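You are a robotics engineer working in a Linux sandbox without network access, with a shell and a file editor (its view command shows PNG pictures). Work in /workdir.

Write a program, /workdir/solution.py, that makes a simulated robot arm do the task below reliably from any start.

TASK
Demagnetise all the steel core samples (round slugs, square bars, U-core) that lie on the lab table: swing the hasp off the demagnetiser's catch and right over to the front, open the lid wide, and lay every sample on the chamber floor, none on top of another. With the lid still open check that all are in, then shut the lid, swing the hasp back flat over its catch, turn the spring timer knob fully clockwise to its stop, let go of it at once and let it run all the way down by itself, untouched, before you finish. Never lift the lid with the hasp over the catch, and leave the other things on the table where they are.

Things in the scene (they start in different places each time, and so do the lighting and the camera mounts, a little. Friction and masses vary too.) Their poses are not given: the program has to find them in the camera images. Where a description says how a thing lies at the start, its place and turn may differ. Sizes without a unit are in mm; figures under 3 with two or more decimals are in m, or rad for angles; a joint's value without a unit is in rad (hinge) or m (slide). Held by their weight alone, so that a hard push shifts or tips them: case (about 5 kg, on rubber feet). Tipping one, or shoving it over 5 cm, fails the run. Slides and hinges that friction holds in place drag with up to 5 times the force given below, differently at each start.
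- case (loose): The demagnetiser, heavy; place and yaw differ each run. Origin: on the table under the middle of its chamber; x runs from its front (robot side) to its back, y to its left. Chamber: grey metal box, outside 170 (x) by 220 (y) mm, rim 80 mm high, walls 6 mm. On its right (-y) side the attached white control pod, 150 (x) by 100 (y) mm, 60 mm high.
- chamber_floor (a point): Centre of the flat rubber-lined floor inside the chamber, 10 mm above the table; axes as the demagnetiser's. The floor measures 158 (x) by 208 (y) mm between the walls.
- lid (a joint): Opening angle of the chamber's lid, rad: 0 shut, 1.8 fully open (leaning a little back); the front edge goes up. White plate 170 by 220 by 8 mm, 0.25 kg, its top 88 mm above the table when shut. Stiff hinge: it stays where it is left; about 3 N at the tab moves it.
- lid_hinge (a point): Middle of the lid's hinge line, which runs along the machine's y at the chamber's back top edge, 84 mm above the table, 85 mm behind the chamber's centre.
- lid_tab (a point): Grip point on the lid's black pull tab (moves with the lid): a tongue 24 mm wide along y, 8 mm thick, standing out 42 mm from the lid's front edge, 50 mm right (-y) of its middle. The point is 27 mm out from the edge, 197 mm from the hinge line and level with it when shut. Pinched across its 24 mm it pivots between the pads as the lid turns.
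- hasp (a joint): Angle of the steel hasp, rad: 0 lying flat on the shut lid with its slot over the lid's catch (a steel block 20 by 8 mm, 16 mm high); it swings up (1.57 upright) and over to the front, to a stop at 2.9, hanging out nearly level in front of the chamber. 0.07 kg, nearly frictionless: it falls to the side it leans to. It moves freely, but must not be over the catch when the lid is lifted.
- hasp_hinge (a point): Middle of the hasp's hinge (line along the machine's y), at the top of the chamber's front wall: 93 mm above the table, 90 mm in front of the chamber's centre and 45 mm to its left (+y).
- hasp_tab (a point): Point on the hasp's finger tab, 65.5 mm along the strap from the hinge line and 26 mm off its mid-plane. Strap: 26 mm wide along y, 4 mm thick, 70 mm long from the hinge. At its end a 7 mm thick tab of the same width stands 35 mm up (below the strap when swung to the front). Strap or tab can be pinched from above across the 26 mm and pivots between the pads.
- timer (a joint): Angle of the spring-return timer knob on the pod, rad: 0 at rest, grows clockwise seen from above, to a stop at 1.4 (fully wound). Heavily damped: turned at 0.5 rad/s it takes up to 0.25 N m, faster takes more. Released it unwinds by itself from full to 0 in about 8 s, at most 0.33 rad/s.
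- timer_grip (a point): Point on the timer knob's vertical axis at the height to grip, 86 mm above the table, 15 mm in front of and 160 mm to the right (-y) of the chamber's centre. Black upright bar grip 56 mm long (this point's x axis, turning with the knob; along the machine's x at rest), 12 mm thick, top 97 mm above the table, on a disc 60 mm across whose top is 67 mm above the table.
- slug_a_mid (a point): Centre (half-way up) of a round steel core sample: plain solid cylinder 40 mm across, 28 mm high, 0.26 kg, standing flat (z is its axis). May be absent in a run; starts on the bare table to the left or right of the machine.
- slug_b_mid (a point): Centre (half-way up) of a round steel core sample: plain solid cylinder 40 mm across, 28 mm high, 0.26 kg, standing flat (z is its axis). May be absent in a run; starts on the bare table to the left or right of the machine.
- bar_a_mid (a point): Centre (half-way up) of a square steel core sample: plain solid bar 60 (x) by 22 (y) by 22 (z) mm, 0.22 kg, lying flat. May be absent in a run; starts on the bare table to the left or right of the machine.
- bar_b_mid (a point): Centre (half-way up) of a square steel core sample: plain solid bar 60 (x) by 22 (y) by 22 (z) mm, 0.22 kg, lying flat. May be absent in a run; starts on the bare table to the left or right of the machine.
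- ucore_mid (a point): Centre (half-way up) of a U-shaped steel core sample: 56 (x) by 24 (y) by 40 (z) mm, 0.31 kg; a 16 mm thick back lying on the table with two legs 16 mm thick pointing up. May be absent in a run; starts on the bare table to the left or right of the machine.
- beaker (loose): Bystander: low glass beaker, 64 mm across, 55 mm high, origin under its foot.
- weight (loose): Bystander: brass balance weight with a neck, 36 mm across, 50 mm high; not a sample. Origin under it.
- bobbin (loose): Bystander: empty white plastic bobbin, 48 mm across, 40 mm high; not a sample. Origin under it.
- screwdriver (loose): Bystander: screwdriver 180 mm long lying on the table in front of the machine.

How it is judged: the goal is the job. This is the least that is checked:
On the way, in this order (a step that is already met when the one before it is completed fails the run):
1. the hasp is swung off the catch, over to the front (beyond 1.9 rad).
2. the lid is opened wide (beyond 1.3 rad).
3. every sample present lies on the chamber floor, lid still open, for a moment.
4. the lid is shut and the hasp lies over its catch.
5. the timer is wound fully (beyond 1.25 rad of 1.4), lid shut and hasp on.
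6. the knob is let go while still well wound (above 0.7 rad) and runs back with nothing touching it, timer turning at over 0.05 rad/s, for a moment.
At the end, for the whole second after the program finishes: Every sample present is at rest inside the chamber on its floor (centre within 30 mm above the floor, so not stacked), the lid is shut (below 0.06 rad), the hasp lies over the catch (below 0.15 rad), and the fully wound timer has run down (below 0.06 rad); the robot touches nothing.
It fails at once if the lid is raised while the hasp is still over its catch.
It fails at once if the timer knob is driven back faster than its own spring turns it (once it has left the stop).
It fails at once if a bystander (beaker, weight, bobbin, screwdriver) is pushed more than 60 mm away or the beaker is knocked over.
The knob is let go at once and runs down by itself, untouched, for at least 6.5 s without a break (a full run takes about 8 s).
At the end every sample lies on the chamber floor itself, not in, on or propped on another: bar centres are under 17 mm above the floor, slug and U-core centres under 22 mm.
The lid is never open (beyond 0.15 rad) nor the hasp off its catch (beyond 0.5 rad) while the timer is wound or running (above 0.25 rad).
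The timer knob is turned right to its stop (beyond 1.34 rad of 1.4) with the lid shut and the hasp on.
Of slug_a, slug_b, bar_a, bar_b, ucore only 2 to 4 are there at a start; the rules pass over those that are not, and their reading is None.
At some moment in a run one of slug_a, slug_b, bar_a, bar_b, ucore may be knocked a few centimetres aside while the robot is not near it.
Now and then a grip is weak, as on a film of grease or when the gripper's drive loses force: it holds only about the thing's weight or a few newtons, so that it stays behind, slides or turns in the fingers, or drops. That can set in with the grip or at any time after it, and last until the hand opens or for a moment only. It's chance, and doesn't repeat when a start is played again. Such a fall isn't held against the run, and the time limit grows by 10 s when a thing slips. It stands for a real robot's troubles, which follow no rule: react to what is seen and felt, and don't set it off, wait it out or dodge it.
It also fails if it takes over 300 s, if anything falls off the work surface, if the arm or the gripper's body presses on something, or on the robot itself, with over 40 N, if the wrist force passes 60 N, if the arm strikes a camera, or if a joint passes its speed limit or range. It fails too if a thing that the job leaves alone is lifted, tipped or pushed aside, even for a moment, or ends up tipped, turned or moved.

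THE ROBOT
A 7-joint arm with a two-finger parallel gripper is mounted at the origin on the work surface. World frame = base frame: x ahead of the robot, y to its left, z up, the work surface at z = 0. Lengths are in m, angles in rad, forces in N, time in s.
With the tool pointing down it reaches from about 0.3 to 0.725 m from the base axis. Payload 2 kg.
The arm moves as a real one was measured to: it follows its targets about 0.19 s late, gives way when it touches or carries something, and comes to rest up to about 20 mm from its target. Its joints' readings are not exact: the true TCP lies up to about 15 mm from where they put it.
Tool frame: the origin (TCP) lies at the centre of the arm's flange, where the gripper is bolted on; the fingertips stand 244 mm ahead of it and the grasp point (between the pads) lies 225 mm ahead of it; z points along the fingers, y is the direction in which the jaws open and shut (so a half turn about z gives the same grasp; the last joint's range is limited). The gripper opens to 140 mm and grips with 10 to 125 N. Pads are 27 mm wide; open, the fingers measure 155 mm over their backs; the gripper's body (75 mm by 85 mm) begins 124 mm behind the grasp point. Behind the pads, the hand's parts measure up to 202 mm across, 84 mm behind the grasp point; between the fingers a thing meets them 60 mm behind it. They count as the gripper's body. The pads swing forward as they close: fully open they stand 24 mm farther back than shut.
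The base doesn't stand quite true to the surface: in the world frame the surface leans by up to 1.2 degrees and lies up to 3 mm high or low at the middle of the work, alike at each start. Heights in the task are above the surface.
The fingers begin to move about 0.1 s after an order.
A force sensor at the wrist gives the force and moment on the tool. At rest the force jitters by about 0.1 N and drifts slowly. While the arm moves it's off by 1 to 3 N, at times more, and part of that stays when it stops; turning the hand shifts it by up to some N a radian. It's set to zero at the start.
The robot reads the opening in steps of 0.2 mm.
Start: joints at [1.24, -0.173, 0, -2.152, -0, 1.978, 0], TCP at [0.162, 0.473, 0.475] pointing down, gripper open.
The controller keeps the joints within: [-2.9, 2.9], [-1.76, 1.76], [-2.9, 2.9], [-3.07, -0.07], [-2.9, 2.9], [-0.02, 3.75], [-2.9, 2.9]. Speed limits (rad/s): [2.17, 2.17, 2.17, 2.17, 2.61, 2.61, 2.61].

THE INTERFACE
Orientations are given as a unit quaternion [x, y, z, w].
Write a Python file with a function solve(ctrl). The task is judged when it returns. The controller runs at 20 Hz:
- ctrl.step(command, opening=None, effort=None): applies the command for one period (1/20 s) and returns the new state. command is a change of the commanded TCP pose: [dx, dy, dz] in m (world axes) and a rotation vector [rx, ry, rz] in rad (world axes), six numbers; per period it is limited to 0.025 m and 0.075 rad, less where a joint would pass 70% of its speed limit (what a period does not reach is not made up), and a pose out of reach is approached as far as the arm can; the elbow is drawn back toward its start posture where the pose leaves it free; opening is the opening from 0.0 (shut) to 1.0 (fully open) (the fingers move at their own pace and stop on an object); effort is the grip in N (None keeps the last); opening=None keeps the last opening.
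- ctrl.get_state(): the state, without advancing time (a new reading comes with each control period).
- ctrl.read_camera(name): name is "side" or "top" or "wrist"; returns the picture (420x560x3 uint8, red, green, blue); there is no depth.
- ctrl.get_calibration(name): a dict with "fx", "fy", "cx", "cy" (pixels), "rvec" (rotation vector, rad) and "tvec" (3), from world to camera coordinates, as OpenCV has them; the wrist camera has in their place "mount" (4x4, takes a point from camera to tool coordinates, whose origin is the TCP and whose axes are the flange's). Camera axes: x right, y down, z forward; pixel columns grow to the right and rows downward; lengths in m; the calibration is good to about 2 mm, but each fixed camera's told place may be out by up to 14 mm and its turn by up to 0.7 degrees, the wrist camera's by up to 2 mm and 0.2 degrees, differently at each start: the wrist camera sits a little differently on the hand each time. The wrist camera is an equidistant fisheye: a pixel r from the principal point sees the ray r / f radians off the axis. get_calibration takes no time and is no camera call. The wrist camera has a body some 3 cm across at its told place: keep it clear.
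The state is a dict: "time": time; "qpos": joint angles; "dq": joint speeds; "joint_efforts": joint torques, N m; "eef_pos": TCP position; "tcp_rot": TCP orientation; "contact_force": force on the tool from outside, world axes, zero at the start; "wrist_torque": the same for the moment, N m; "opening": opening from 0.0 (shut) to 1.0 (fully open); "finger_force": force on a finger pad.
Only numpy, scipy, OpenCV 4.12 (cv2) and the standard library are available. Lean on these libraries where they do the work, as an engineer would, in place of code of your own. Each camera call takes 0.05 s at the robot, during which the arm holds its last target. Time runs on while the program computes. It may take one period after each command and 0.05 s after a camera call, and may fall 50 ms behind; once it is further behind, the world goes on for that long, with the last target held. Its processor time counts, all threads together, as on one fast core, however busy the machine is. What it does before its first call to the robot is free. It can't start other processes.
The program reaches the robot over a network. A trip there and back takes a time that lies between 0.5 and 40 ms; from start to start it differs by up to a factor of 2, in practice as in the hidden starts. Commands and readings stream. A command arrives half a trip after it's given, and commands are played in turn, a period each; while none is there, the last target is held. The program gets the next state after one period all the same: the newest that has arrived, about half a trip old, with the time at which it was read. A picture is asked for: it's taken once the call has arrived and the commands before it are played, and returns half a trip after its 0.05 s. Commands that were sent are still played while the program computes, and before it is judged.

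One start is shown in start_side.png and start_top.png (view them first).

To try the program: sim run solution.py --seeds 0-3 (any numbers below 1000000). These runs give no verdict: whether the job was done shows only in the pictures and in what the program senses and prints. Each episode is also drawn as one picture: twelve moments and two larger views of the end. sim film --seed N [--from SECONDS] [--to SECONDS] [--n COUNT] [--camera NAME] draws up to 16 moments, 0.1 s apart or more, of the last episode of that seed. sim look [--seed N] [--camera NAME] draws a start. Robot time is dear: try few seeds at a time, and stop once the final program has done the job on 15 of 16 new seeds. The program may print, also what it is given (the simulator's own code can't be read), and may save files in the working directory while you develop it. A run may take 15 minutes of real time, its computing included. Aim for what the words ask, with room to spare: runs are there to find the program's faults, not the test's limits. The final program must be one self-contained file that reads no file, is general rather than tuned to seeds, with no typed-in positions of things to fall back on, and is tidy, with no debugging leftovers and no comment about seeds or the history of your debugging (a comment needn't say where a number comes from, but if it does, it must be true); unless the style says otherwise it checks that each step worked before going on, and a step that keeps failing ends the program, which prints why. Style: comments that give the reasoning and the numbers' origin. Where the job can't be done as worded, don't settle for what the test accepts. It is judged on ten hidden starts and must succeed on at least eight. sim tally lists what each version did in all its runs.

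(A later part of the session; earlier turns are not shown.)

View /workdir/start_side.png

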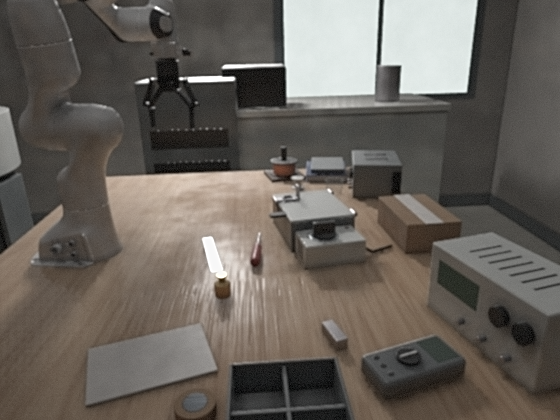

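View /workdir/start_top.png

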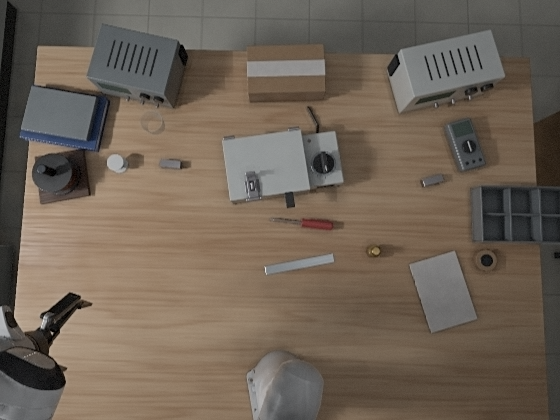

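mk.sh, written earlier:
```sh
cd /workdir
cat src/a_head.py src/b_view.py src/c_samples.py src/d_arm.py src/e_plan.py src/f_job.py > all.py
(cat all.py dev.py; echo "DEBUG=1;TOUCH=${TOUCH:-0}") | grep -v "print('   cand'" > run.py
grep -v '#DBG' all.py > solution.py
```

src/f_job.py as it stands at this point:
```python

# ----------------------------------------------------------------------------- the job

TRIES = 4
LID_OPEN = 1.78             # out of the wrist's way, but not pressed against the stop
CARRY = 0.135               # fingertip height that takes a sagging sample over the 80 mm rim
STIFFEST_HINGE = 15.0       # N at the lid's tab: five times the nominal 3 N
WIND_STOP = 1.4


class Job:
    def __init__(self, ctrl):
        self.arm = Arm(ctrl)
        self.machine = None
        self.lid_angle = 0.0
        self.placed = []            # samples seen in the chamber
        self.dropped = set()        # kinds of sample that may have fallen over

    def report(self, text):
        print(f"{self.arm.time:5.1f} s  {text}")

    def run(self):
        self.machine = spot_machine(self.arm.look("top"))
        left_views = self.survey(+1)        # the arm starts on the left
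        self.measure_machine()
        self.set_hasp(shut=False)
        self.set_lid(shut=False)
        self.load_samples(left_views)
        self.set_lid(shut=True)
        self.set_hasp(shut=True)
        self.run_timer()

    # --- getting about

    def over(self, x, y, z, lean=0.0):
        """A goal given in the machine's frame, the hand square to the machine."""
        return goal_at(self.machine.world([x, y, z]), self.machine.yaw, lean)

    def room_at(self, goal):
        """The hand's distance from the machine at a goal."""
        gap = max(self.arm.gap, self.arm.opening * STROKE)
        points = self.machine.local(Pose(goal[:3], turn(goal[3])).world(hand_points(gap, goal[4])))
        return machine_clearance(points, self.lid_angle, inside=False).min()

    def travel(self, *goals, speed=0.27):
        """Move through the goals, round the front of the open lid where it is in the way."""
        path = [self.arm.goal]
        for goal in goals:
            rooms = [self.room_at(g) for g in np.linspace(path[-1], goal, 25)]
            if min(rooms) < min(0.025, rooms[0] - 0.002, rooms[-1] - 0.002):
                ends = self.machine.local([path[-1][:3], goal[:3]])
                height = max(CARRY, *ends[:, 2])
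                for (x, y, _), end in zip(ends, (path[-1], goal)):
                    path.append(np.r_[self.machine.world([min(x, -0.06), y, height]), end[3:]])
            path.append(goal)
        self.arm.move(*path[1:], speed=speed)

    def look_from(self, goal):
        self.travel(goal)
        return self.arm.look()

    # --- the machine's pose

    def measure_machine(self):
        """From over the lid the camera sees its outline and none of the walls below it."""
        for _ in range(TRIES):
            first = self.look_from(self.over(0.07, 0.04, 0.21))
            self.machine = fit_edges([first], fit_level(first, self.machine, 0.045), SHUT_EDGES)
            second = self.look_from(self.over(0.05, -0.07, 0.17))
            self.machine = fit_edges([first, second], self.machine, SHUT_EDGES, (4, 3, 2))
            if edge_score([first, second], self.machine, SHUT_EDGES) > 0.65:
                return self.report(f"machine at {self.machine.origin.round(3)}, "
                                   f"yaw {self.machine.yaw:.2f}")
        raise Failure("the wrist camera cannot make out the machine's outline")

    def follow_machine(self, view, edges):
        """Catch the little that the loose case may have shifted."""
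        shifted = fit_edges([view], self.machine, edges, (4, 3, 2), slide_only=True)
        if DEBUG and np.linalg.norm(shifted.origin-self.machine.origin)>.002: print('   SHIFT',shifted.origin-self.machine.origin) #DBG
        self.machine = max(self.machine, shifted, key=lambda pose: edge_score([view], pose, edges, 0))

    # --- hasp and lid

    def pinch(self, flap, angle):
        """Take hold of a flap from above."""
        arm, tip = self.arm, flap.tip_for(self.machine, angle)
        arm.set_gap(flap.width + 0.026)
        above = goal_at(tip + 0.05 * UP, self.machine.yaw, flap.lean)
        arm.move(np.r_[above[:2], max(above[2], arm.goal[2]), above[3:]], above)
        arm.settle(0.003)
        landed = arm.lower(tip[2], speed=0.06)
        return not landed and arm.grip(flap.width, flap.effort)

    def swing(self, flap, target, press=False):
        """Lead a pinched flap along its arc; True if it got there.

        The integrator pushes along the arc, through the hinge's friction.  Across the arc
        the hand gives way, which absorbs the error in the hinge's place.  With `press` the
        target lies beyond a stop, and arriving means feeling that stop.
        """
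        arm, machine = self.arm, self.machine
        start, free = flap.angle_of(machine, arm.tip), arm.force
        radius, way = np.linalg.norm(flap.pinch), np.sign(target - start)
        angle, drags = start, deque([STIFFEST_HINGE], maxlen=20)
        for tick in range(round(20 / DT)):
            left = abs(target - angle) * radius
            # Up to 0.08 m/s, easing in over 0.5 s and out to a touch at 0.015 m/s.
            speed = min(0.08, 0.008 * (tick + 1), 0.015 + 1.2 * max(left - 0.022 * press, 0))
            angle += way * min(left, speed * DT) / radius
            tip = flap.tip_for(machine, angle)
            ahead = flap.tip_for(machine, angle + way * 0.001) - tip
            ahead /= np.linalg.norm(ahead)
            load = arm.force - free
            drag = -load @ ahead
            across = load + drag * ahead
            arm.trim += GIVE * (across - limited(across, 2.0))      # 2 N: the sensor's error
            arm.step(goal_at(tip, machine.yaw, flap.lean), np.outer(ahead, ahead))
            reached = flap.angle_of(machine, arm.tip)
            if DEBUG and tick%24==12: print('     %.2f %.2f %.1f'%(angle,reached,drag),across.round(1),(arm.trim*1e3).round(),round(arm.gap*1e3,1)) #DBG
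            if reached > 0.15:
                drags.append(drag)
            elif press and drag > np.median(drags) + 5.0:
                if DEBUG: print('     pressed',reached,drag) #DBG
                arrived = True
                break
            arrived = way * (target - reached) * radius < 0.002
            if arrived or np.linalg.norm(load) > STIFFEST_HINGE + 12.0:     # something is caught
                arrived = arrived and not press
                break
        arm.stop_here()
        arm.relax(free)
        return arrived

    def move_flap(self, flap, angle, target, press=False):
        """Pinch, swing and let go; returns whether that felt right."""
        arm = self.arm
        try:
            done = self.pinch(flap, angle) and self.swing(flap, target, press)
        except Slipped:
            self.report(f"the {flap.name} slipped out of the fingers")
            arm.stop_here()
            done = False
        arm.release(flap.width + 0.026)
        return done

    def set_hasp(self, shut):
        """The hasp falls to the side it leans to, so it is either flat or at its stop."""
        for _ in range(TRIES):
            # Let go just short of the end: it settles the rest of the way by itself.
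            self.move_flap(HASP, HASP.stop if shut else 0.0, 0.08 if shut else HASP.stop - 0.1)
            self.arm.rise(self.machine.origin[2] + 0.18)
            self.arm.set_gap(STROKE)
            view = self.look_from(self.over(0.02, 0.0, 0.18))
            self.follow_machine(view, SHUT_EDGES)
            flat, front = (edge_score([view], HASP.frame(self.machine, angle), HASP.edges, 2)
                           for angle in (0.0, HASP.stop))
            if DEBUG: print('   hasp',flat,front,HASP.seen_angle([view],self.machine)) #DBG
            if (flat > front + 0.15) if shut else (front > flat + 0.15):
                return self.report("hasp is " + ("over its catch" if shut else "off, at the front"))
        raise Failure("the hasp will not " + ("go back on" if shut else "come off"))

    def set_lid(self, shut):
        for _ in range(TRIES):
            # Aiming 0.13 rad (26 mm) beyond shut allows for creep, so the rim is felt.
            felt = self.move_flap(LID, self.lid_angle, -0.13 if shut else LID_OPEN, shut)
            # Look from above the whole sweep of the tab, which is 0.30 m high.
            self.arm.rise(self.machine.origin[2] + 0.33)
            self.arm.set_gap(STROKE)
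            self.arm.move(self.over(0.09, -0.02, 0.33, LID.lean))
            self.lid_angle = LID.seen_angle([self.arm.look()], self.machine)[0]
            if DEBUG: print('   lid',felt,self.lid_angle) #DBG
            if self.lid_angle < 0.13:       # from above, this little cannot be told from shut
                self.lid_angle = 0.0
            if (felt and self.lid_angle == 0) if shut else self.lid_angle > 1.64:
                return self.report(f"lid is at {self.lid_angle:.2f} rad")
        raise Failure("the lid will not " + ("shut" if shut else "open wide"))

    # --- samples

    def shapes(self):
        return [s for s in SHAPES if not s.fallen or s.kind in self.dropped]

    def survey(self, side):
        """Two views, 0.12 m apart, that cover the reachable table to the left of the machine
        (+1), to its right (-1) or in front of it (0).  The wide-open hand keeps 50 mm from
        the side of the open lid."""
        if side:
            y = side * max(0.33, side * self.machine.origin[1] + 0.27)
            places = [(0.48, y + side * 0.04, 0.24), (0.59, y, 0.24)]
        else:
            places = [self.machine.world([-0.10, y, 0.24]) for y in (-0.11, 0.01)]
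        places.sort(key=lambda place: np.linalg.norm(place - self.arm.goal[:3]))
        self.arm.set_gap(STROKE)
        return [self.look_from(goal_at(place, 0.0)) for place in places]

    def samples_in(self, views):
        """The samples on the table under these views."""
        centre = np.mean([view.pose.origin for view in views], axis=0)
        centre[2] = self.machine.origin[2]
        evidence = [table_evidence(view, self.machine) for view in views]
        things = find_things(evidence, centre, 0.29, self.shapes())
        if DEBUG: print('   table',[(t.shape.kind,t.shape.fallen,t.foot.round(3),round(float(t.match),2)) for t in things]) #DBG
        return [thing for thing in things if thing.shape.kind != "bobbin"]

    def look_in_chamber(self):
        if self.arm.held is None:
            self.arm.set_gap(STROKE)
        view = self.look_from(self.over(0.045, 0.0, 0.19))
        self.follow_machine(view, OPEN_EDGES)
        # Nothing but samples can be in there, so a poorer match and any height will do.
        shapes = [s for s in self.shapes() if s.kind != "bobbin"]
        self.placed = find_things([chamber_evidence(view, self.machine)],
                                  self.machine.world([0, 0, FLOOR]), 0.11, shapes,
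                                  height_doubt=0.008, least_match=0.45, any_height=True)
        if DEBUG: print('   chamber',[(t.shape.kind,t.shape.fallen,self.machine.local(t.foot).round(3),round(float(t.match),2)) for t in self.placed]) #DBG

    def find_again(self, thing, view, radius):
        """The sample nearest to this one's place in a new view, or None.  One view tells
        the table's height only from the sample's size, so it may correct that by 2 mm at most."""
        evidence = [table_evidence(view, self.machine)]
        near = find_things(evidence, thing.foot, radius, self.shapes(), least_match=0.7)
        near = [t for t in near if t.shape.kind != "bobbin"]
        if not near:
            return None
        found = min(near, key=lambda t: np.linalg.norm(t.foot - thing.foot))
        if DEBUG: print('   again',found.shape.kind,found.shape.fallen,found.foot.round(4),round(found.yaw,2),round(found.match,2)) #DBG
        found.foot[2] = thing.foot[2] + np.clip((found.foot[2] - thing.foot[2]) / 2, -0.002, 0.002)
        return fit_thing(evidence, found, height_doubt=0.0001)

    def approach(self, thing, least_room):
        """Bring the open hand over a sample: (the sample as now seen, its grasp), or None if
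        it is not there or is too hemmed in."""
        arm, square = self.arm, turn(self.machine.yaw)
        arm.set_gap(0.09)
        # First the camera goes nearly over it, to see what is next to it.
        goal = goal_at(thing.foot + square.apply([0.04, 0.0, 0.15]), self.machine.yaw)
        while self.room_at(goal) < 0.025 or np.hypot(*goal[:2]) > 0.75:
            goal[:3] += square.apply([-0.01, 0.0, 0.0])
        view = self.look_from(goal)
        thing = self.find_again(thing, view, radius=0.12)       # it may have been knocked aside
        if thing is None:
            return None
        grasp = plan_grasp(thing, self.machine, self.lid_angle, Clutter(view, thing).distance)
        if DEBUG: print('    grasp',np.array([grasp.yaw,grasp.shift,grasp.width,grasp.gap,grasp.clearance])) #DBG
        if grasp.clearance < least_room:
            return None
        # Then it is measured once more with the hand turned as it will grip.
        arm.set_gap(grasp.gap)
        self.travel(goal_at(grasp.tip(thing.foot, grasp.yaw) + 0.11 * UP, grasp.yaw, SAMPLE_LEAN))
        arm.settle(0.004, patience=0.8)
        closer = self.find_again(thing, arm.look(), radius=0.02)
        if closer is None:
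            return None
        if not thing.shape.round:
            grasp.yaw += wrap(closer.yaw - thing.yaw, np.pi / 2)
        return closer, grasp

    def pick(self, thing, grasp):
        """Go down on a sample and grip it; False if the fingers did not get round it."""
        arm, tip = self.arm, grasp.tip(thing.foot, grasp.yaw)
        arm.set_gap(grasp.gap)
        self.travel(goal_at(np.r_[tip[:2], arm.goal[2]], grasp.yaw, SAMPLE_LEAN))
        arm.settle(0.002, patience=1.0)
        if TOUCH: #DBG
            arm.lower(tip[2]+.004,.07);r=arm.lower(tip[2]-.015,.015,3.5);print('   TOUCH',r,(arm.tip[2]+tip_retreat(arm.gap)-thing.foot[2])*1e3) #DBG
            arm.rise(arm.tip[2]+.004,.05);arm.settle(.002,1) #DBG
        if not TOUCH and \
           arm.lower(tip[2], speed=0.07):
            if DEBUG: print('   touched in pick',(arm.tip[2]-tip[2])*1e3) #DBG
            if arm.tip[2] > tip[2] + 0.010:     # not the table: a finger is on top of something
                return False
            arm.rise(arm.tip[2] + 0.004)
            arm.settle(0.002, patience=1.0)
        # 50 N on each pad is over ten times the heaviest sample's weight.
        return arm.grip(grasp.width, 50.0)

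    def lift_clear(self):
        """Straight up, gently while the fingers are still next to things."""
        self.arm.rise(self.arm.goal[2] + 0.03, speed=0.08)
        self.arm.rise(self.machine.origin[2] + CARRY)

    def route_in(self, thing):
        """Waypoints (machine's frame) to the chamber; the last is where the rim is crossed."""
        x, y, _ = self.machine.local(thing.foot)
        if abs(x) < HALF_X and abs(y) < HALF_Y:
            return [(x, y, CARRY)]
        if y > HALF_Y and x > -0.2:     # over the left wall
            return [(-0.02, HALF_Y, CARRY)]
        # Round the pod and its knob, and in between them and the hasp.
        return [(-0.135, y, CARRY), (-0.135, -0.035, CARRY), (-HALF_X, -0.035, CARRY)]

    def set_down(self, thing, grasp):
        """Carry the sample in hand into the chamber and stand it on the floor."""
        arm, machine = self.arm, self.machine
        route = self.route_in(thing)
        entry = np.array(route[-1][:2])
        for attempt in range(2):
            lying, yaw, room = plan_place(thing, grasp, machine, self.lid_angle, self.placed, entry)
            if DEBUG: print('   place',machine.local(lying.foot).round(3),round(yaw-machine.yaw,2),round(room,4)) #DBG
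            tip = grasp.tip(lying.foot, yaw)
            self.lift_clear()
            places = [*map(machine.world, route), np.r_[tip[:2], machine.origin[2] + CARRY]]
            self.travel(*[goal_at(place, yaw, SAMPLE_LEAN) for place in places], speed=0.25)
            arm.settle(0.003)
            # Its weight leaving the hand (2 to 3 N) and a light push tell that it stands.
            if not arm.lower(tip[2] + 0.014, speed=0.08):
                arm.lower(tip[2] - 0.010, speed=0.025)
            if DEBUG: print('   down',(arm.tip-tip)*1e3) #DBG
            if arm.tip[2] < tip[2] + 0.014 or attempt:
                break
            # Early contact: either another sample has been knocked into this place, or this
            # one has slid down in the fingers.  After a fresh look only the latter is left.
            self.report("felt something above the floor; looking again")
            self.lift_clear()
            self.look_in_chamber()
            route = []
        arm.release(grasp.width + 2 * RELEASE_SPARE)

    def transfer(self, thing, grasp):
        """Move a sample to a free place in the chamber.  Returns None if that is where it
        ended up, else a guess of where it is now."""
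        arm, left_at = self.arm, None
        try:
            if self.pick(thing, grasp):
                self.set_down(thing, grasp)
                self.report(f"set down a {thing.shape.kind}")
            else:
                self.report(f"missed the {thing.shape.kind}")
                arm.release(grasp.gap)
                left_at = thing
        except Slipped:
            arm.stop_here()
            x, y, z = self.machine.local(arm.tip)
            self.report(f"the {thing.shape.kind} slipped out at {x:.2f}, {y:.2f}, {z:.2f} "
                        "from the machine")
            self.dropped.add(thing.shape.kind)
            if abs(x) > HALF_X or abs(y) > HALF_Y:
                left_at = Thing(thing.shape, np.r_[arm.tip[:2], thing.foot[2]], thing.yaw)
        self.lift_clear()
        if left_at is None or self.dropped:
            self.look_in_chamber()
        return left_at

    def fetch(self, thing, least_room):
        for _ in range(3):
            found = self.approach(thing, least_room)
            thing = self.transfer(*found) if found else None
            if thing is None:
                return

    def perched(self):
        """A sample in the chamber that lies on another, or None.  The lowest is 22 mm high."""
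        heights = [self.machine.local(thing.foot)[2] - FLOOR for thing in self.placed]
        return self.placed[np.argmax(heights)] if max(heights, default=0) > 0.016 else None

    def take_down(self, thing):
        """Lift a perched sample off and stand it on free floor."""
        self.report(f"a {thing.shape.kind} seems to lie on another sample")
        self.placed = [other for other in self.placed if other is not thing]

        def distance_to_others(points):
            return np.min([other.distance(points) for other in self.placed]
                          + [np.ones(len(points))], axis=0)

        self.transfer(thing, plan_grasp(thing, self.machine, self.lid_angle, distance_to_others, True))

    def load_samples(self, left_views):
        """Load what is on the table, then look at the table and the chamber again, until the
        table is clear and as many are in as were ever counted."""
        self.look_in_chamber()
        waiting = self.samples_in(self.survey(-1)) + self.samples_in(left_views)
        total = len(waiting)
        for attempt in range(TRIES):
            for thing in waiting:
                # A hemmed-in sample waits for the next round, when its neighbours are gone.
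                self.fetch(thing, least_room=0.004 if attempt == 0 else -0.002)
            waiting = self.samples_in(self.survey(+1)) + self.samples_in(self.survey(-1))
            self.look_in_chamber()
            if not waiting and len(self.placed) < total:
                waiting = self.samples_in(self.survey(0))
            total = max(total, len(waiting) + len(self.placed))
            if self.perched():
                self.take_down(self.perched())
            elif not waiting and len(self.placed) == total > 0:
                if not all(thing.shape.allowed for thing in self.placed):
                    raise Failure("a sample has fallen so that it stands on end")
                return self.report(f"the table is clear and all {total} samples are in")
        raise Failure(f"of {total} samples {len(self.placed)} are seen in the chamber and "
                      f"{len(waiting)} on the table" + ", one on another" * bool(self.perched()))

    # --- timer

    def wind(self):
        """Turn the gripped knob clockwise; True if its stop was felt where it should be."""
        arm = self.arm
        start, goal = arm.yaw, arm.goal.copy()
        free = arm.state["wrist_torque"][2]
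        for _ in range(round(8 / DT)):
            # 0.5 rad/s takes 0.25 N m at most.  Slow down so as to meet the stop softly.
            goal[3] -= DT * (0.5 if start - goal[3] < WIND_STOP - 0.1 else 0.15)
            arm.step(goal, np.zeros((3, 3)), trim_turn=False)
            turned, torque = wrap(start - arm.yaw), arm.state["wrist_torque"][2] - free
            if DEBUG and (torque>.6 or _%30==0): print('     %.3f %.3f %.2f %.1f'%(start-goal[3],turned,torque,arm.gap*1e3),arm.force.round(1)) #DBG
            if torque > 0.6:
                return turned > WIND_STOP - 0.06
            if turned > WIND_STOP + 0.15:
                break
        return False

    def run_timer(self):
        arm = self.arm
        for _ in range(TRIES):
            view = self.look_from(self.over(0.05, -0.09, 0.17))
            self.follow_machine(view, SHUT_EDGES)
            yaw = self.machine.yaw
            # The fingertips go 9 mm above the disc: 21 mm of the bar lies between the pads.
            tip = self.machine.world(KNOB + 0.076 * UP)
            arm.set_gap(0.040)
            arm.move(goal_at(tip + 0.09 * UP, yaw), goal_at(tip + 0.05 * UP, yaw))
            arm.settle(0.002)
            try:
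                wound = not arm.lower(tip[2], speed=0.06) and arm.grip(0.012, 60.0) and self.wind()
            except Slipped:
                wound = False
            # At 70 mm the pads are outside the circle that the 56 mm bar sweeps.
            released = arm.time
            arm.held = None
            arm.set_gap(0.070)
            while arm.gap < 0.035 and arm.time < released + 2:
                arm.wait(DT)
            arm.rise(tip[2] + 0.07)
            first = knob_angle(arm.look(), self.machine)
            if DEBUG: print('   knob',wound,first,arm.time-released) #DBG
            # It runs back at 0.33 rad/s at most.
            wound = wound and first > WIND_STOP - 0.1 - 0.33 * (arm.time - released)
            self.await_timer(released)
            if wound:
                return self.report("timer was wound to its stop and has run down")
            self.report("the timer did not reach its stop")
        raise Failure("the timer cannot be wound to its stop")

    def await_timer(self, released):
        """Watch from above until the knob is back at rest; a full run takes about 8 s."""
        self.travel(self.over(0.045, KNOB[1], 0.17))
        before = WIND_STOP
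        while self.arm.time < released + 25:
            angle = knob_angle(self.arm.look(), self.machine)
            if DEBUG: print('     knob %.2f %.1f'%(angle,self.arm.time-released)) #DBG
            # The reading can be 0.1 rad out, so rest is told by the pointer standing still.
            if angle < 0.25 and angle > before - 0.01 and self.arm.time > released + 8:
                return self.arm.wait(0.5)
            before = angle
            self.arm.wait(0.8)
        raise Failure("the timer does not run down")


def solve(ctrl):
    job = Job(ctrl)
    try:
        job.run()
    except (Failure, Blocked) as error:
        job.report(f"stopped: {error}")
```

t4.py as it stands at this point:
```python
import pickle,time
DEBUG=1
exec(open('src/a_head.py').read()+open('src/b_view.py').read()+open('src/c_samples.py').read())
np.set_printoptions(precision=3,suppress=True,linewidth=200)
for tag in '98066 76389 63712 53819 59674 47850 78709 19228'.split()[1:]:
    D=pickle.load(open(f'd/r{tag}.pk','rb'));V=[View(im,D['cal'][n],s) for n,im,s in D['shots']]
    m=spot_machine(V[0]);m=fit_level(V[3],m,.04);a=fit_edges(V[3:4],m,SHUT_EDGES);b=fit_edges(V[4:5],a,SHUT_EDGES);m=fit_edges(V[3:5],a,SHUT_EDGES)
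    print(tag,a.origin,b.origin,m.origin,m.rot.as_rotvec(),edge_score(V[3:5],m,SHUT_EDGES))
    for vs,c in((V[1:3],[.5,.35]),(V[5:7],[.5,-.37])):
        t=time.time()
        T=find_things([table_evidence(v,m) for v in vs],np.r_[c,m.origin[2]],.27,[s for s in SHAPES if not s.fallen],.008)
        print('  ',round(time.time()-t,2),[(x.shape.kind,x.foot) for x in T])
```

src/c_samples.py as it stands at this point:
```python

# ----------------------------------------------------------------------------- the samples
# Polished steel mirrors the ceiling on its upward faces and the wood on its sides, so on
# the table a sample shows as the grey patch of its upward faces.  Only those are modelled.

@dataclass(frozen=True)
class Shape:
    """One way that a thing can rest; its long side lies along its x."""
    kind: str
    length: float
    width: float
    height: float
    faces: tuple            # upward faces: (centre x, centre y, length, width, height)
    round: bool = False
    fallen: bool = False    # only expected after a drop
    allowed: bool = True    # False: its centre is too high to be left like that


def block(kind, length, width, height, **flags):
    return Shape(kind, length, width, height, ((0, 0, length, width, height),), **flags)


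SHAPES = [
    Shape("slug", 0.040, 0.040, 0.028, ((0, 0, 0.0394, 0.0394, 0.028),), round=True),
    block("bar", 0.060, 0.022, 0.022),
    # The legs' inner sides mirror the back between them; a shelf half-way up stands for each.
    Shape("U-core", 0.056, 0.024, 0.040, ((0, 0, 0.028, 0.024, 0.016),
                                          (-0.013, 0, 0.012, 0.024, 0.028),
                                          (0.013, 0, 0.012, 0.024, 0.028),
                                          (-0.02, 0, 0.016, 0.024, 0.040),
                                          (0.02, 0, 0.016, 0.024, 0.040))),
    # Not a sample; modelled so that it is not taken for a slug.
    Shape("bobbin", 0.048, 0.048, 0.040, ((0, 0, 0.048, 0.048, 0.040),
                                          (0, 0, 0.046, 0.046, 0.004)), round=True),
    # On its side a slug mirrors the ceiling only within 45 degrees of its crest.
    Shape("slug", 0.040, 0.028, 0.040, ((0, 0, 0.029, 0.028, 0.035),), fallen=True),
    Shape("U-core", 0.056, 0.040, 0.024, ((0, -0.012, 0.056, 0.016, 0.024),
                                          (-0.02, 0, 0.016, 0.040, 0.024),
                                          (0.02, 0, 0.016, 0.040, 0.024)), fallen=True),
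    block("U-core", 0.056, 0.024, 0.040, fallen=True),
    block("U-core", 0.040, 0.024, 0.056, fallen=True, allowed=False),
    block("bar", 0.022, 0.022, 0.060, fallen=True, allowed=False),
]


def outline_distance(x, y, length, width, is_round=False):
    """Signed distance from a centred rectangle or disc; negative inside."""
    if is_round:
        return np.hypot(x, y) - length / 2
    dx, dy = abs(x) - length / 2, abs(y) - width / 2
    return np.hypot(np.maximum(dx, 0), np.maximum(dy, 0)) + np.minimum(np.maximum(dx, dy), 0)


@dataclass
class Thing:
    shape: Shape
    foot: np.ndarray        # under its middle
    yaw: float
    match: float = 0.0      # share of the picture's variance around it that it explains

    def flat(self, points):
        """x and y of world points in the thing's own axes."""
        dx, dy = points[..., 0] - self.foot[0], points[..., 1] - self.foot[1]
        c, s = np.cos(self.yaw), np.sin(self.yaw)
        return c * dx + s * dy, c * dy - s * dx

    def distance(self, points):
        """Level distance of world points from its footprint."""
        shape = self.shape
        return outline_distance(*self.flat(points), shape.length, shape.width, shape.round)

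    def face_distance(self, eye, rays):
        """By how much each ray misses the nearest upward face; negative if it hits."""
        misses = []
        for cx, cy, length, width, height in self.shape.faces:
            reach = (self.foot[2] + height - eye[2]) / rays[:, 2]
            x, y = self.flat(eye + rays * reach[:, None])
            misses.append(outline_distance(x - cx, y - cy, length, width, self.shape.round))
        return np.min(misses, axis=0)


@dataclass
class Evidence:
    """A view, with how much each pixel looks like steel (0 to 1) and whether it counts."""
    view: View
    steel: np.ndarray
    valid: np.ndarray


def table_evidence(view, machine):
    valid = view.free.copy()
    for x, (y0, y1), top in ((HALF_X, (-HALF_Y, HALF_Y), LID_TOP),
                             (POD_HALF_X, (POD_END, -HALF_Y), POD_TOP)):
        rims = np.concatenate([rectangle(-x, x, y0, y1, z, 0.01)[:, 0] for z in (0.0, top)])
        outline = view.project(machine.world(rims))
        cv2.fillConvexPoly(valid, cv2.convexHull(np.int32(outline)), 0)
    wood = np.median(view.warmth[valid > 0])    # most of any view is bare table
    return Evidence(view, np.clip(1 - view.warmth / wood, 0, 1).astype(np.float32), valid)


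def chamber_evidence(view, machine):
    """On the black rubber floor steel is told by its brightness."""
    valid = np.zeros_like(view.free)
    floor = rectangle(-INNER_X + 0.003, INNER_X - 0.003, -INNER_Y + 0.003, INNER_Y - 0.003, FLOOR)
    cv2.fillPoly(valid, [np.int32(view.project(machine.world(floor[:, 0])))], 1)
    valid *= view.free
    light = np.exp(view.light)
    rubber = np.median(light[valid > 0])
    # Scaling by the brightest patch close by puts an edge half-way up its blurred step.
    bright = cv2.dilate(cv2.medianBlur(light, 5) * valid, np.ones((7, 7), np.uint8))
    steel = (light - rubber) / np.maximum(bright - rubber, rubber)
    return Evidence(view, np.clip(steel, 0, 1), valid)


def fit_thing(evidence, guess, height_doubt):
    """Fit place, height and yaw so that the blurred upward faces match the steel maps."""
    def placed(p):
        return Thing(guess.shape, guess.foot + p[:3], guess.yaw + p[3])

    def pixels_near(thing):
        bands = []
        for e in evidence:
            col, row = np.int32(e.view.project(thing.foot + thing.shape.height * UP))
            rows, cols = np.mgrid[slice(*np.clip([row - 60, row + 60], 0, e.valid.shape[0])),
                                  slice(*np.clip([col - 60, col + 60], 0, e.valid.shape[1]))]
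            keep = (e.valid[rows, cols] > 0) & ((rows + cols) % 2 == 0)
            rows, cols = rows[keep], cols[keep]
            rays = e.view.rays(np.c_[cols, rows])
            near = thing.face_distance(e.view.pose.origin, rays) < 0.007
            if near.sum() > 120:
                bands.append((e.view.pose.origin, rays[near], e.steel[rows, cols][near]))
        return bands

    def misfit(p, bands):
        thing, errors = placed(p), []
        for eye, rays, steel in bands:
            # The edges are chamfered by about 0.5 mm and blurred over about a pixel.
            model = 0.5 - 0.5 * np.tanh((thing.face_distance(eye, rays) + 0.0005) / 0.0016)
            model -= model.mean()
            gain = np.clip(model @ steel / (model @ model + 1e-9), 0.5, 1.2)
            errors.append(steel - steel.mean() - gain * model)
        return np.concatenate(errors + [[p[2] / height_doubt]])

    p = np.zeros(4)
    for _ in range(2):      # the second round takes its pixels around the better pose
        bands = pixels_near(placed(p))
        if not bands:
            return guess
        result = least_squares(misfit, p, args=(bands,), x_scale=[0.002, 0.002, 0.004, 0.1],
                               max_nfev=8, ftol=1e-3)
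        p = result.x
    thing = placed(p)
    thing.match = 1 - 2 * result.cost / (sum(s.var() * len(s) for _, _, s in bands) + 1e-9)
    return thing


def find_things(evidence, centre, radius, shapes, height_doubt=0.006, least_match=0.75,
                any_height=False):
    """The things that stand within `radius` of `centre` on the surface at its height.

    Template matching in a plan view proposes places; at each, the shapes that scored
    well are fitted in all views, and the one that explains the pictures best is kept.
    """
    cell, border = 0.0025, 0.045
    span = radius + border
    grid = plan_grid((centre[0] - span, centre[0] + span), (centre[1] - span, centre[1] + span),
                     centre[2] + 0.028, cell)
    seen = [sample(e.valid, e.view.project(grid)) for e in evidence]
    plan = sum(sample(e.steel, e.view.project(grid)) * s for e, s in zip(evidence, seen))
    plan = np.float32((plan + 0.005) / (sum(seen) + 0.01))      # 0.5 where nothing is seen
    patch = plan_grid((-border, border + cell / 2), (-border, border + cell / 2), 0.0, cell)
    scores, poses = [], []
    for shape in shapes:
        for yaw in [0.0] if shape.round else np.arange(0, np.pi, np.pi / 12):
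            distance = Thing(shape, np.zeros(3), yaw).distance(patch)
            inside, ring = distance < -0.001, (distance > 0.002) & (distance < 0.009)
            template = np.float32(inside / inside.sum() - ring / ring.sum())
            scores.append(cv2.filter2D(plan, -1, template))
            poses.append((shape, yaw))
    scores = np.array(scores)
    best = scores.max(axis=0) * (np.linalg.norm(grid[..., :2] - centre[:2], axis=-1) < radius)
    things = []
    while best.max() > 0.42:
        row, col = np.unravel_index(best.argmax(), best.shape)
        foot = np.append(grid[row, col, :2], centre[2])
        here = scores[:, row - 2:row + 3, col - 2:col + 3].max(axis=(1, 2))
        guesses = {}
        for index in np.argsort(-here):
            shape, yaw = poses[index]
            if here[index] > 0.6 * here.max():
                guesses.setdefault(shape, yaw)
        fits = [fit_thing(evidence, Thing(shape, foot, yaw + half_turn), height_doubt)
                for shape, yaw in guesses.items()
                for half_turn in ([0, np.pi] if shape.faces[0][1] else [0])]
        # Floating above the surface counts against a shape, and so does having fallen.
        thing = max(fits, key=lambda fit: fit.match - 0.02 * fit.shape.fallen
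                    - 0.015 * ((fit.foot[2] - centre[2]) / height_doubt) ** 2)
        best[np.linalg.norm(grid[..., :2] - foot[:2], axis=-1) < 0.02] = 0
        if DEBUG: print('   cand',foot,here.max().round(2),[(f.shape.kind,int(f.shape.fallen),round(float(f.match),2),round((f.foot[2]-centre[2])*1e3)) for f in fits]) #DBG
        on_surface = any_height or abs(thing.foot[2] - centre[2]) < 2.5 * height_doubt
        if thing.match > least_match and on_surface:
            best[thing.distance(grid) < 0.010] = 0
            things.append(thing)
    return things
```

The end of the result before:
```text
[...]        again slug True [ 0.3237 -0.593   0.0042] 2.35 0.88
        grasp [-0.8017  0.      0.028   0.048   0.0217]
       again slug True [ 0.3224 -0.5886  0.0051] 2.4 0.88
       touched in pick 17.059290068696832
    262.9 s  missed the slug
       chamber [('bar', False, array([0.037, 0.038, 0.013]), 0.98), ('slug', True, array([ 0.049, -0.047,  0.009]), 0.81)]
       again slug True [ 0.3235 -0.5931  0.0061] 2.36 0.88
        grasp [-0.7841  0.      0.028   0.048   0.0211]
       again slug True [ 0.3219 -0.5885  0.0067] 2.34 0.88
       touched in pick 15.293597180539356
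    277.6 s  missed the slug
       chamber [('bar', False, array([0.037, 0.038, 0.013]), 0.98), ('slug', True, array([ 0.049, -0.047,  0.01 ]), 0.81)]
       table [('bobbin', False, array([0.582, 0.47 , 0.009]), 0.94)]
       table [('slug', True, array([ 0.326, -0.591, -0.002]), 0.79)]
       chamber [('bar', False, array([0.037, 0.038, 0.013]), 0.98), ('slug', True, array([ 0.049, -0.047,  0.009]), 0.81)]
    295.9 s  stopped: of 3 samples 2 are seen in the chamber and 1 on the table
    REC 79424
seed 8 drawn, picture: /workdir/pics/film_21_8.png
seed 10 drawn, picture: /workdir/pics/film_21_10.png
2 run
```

```bash
cd /workdir; python3 - <<'E'
def sub(s,a,b):
    assert a in s,a
    return s.replace(a,b)
s=open('src/f_job.py').read()
s=sub(s,'''        self.dropped = set()        # kinds of sample that may have fallen over
''','''        self.dropped = set()        # kinds of sample that may have fallen over
        self.decoys = []            # clutter that looks like a fallen sample
''')
a=s.index("    def samples_in"); b=s.index("    def look_in_chamber")
s=s[:a]+'''    def things_under(self, views, shapes, least_match):
        centre = np.mean([view.pose.origin for view in views], axis=0)
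        centre[2] = self.machine.origin[2]
        evidence = [table_evidence(view, self.machine) for view in views]
        return find_things(evidence, centre, 0.29, shapes, least_match=least_match)

    def only_samples(self, things):
        if DEBUG: print('   table',[(t.shape.kind,t.shape.fallen,t.foot.round(3),round(t.yaw,2),round(float(t.match),2)) for t in things]) #DBG
        return [thing for thing in things if thing.shape.kind != "bobbin"
                and all(decoy.distance(thing.foot) > 0 for decoy in self.decoys)]

    def samples_in(self, views):
        """The samples on the table under these views.  True ones match by about 0.9, the
        likeliest clutter by 0.6."""
        return self.only_samples(self.things_under(views, self.shapes(), 0.75))

    def first_count(self, views):
        """The samples at the start.  None has fallen yet, so whatever else resembles a
        fallen one (the hole in a roll of tape does) is noted, never to be reached for."""
        samples = self.samples_in(views)
        self.decoys += [thing for thing in self.things_under(views, SHAPES, 0.6)
                        if thing.shape.fallen
                        and all(s.distance(thing.foot) > 0.01 for s in samples)]
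        if DEBUG: print('   decoys',[(t.shape.kind,t.foot.round(3),round(t.match,2)) for t in self.decoys]) #DBG
        return samples

'''+s[b:]
s=sub(s,"waiting = self.samples_in(self.survey(-1)) + self.samples_in(left_views)","waiting = self.first_count(self.survey(-1)) + self.first_count(left_views)")
s=sub(s,'''or None.  One view tells
        the table's height only from the sample's size, so it may correct that by 2 mm at most."""''','''or None.  The table's height
        is kept: that came from two views, and one view tells it poorly."""''')
s=sub(s,"found.foot[2] = thing.foot[2] + np.clip((found.foot[2] - thing.foot[2]) / 2, -0.002, 0.002)\n","found.foot[2] = thing.foot[2]\n")
s=sub(s,'''        near = find_things(evidence, thing.foot, radius, self.shapes(), least_match=0.7)
        near = [t for t in near if t.shape.kind != "bobbin"]
''','''        near = self.only_samples(find_things(evidence, thing.foot, radius, self.shapes(), 0.7))
''')
s='\n'.join(l for l in s.split('\n') if "print('   again'" not in l)
s=sub(s,"centre, 0.29, shapes, least_match=least_match)","centre, 0.29, shapes, least_match)")
s=sub(s,"0.11, shapes,\n                                  height_doubt=0.008, least_match=0.45, any_height=True)","0.11, shapes,\n                                  least_match=0.45, height_doubt=0.008, any_height=True)")
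s=sub(s,"arm.rise(arm.tip[2] + 0.004)","arm.rise(arm.tip[2] + 0.003)")
s=sub(s,'''        self.lift_clear()
        if left_at is None or self.dropped:
            self.look_in_chamber()
''','''        self.lift_clear()
        if np.linalg.norm(self.machine.local(arm.tip)[:2]) < 0.2:   # it may have gone in
            self.look_in_chamber()
''')
open('src/f_job.py','w').write(s)
s=open('src/c_samples.py').read()
s=sub(s,"height_doubt=0.006, least_match=0.75,\n                any_height=False):","least_match, height_doubt=0.006,\n                any_height=False):")
open('src/c_samples.py','w').write(s)
E
bash mk.sh; (cat run.py inject.py; cat <<'E'
PLAN={('hasp',2):lambda t,p:t>1.0,('U-core',1):lambda t,p:p[2]>.12 and p[0]<-.12 and p[1]>-.25,('slug',1):lambda t,p:p[2]>.12 and abs(p[1])<.3,('bar',2):lambda t,p:abs(p[0])<.07 and abs(p[1])<.07,('knob',1):lambda t,p:t>1.5,('lid',2):lambda t,p:t>3}
E
) > runi.py; sim run runi.py --seeds 7,12 > o.txt; grep -v "^       *[-0-9]\.[0-9]* [-0-9]\.\|   knob 0" o.txt
```

```text
seed 7: ran (228.28 s, 12.6 s of it while the program computed)
  peaks (forces smoothed over 0.04 s; joint_speed as a share of its limit): {'wrist_N': 16.11, 'joint_speed': 0.62}
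  printed:
      7.9 s  machine at [0.627 0.084 0.008], yaw -0.12
       hasp 0.08023255542644019 0.5978720211288304 (np.float64(2.625), np.float64(0.6958460391146465))
     18.8 s  hasp is off, at the front
       lid True 1.6949999999999998
     31.0 s  lid is at 1.69 rad
       chamber []
       table [('slug', False, array([ 0.546, -0.32 ,  0.004]), np.float64(0.0), 0.96), ('U-core', False, array([ 0.433, -0.225,  0.   ]), np.float64(2.46), 0.92)]
       decoys [('slug', array([ 0.326, -0.589, -0.   ]), np.float64(0.81)), ('U-core', array([ 0.612, -0.566,  0.013]), np.float64(0.7))]
       table [('bar', False, array([0.516, 0.306, 0.009]), np.float64(0.58), 0.96), ('bobbin', False, array([0.585, 0.429, 0.014]), np.float64(0.02), 0.97)]
       decoys [('slug', array([ 0.326, -0.589, -0.   ]), np.float64(0.81)), ('U-core', array([ 0.612, -0.566,  0.013]), np.float64(0.7))]
       table [('slug', False, array([ 0.547, -0.317,  0.008]), np.float64(0.03), 0.99)]
        grasp [-0.      0.      0.04    0.06    0.0792]
       table [('slug', False, array([ 0.546, -0.316,  0.01 ]), np.float64(-0.01), 0.98)]
       place [0.044 0.036 0.01 ] 0.0 0.0115
     48.1 s  the slug slipped out at -0.03, -0.41, 0.03 from the machine
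       table [('slug', False, array([ 0.553, -0.298,  0.008]), np.float64(1.25), 0.99)]
        grasp [-0.      0.      0.04    0.06    0.0779]
       table [('slug', False, array([ 0.553, -0.296,  0.01 ]), np.float64(0.03), 0.98)]
       place [0.044 0.036 0.01 ] 0.0 0.0115
       down [-0.299   0.6238  6.2096]
     64.3 s  set down a slug
       chamber [('slug', False, array([0.042, 0.031, 0.018]), 0.97)]
       table [('U-core', False, array([ 0.434, -0.225,  0.005]), np.float64(2.48), 0.98), ('U-core', False, array([ 0.334, -0.137,  0.006]), np.float64(1.75), 0.91)]
        grasp [0.9121 0.     0.056  0.076  0.0197]
       table [('U-core', False, array([ 0.434, -0.225,  0.006]), np.float64(2.48), 0.93)]
       place [-0.044  0.028  0.01 ] 0.0 0.0117
      INJECT ('U-core', 1) [-0.132  -0.2464  0.1349]
     78.5 s  the U-core slipped out at -0.13, -0.05, 0.14 from the machine
       chamber [('slug', False, array([0.042, 0.031, 0.017]), 0.97)]
       table []
       table [('bar', False, array([0.467, 0.283, 0.008]), np.float64(0.58), 0.98)]
        grasp [0.58   0.     0.022  0.042  0.0461]
       table [('bar', False, array([0.465, 0.285, 0.011]), np.float64(0.58), 0.98)]
       place [ 0.036 -0.044  0.01 ] 0.0 0.0122
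       down [-0.194   0.2184 -1.2049]
     99.5 s  set down a bar
       chamber [('slug', False, array([0.042, 0.031, 0.018]), 0.97), ('bar', False, array([ 0.035, -0.048,  0.015]), 0.95)]
       table [('bobbin', False, array([0.586, 0.428, 0.014]), np.float64(-0.06), 0.96)]
       table [('slug', True, array([ 0.326, -0.589, -0.001]), np.float64(0.79), 0.8), ('U-core', True, array([ 0.428, -0.07 ,  0.   ]), np.float64(1.56), 0.82)]
       chamber [('slug', False, array([0.042, 0.031, 0.018]), 0.97), ('bar', False, array([ 0.035, -0.048,  0.015]), 0.95)]
       table [('U-core', True, array([ 0.43 , -0.068,  0.003]), np.float64(1.55), 0.94), ('U-core', True, array([ 0.333, -0.119,  0.004]), np.float64(1.75), 0.91)]
        grasp [-1.5908  0.      0.04    0.06    0.0403]
       table [('U-core', True, array([ 0.43 , -0.064,  0.008]), np.float64(1.55), 0.9)]
       touched in pick 1.6945850494534462
       place [-0.04   0.036  0.01 ] 0.0 0.011
       down [-0.0631  0.1112  1.7207]
    134.2 s  set down a U-core
       chamber [('slug', False, array([0.042, 0.031, 0.018]), 0.97), ('bar', False, array([ 0.035, -0.048,  0.015]), 0.95)]
       table [('bobbin', False, array([0.586, 0.428, 0.014]), np.float64(0.08), 0.96)]
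       table [('slug', True, array([ 0.326, -0.589, -0.001]), np.float64(0.79), 0.81)]
       chamber [('slug', False, array([0.042, 0.031, 0.018]), 0.97), ('bar', False, array([ 0.035, -0.048,  0.015]), 0.95), ('U-core', True, array([-0.042,  0.031,  0.014]), 0.94)]
    151.1 s  the table is clear and all 3 samples are in
      INJECT ('lid', 2) [-0.075  -0.0484  0.1957]
    158.3 s  the lid slipped out of the fingers
       lid False 0.6749999999999999
         pressed 0.003450706525703784 10.284837089232516
       lid True 0.03
    172.8 s  lid is at 0.00 rad
      INJECT ('hasp', 2) [-0.1433  0.0469  0.1124]
    179.3 s  the hasp slipped out of the fingers
       hasp 0.08996912576619862 0.5903259573630917 (np.float64(2.625), np.float64(0.679430396811476))
       hasp 0.6374219875891232 0.10990960389665029 (np.float64(0.09), np.float64(0.6273640752996056))
    191.7 s  hasp is over its catch
      INJECT ('knob', 1) [-0.0145 -0.1587  0.0754]
       knob False 0.7800000000000009 1.4166999999999916
         knob -0.10 7.3
         knob -0.08 8.3
    207.6 s  the timer did not reach its stop
       knob True 1.0800000000000012 1.4166999999999916
         knob -0.08 8.6
         knob -0.08 9.6
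    226.9 s  timer was wound to its stop and has run down
    REC 80212
seed 12: ran (186.55 s, 14.19 s of it while the program computed)
  peaks (forces smoothed over 0.04 s; joint_speed as a share of its limit): {'wrist_N': 13.01, 'joint_speed': 0.61}
  printed:
      7.8 s  machine at [0.623 0.083 0.009], yaw -0.14
       hasp 0.12346985270676103 0.7098533852586468 (np.float64(2.61), np.float64(0.7993284058802336))
     18.1 s  hasp is off, at the front
       lid True 1.6949999999999998
     30.4 s  lid is at 1.69 rad
       chamber []
       table [('U-core', False, array([ 0.447, -0.322,  0.008]), np.float64(0.56), 0.91)]
       decoys [('slug', array([ 0.324, -0.589,  0.001]), np.float64(0.8))]
       table [('bar', False, array([0.439, 0.508, 0.009]), np.float64(2.0), 0.94), ('bar', False, array([0.533, 0.272, 0.01 ]), np.float64(1.78), 0.95), ('bobbin', False, array([0.637, 0.417, 0.016]), np.float64(-0.04), 0.95)]
       decoys [('slug', array([ 0.324, -0.589,  0.001]), np.float64(0.8))]
       table [('U-core', False, array([ 0.447, -0.321,  0.013]), np.float64(0.56), 0.98)]
        grasp [-1.0077  0.      0.056   0.076   0.0654]
       table [('U-core', False, array([ 0.449, -0.317,  0.012]), np.float64(0.57), 0.94)]
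       place [0.044 0.028 0.01 ] 0.0 0.011
      INJECT ('U-core', 1) [-0.1368 -0.2392  0.1373]
     49.3 s  the U-core slipped out at -0.13, -0.05, 0.14 from the machine
       chamber []
       table [('U-core', True, array([ 0.401, -0.014,  0.014]), np.float64(0.95), 0.81)]
        grasp [-2.1942  0.      0.04    0.06    0.0017]
       table [('U-core', True, array([0.504, 0.52 , 0.014]), np.float64(2.0), 0.96)]
        grasp [1.9999 0.     0.024  0.044  0.0169]
       table [('U-core', False, array([0.513, 0.513, 0.011]), np.float64(2.0), 0.96)]
       place [ 0.04  -0.044  0.01 ] 0.0 0.011
     64.5 s  the U-core slipped out at -0.17, 0.41, 0.04 from the machine
       table [('U-core', True, array([0.505, 0.52 , 0.012]), np.float64(1.94), 0.97)]
        grasp [-1.1998  0.      0.024   0.044   0.0279]
       table [('U-core', False, array([0.505, 0.527, 0.011]), np.float64(1.95), 0.96)]
       touched in pick 1.9713564109313693
       place [ 0.04  -0.044  0.01 ] 0.0 0.011
       down [-0.2869  0.429  -1.1777]
     84.1 s  set down a U-core
       chamber [('bar', False, array([ 0.042, -0.049,  0.016]), 0.96)]
       table [('bar', False, array([0.534, 0.272, 0.014]), np.float64(1.79), 0.96)]
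        grasp [-1.3555  0.      0.022   0.042   0.0503]
       table [('bar', False, array([0.534, 0.277, 0.015]), np.float64(1.79), 0.97)]
       place [-0.036 -0.044  0.01 ] 0.0 0.0122
       down [-0.0412  0.0626  0.6273]
    102.0 s  set down a bar
       chamber [('bar', False, array([-0.037, -0.048,  0.016]), 0.94), ('bar', False, array([ 0.042, -0.049,  0.016]), 0.95)]
       table [('bobbin', False, array([0.638, 0.416, 0.016]), np.float64(0.02), 0.95)]
       table []
       chamber [('bar', False, array([-0.038, -0.048,  0.016]), 0.93), ('bar', False, array([ 0.042, -0.049,  0.016]), 0.96)]
       table [('U-core', True, array([ 0.401, -0.017,  0.008]), np.float64(0.94), 0.79), ('bar', False, array([ 0.332, -0.113,  0.009]), np.float64(1.75), 0.83)]
       table [('U-core', True, array([0.312, 0.004, 0.021]), np.float64(1.75), 0.73), ('U-core', True, array([ 0.401, -0.015,  0.011]), np.float64(0.95), 0.84)]
        grasp [0.9473 0.     0.04   0.06   0.0006]
       table [('U-core', True, array([ 0.403, -0.014,  0.006]), np.float64(0.94), 0.78)]
       place [0.04  0.036 0.01 ] 0.0 0.011
       down [-0.5694  0.3083  1.1106]
    139.8 s  set down a U-core
       chamber [('bar', False, array([-0.038, -0.048,  0.015]), 0.93), ('bar', False, array([ 0.042, -0.049,  0.017]), 0.95), ('U-core', False, array([0.026, 0.029, 0.001]), 0.46), ('U-core', True, array([0.05 , 0.027, 0.008]), 0.52)]
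       table [('U-core', True, array([ 0.322, -0.119,  0.019]), np.float64(1.75), 0.72), ('U-core', True, array([ 0.302, -0.013,  0.022]), np.float64(1.76), 0.74)]
        grasp [-1.3905  0.      0.024   0.036   0.0043]
       table [('U-core', True, array([ 0.325, -0.102,  0.02 ]), np.float64(1.76), 0.74)]
    150.5 s  missed the U-core
       table [('U-core', False, array([ 0.304, -0.011,  0.021]), np.float64(1.75), 0.74), ('U-core', False, array([ 0.325, -0.123,  0.01 ]), np.float64(1.76), 0.96)]
        grasp [0.1845 0.     0.056  0.076  0.    ]
       table [('U-core', True, array([ 0.309, -0.122,  0.023]), np.float64(1.75), 0.73)]
    159.7 s  missed the U-core
       table [('U-core', True, array([ 0.321, -0.12 ,  0.02 ]), np.float64(1.75), 0.72)]
        grasp [-1.3908  0.      0.024   0.036   0.0023]
       table [('U-core', False, array([ 0.325, -0.102,  0.022]), np.float64(1.76), 0.72)]
    168.8 s  missed the U-core
       table [('bobbin', False, array([0.637, 0.416, 0.017]), np.float64(-0.1), 0.95)]
       table []
       chamber [('bar', False, array([-0.038, -0.048,  0.016]), 0.93), ('bar', False, array([ 0.042, -0.049,  0.017]), 0.96), ('U-core', True, array([0.019, 0.028, 0.004]), 0.46), ('U-core', True, array([0.051, 0.027, 0.007]), 0.45)]
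    184.8 s  stopped: a sample has fallen so that it stands on end
    REC 81877
seed 7 drawn, picture: /workdir/pics/film_23_7.png
seed 12 drawn, picture: /workdir/pics/film_23_12.png
2 run
```

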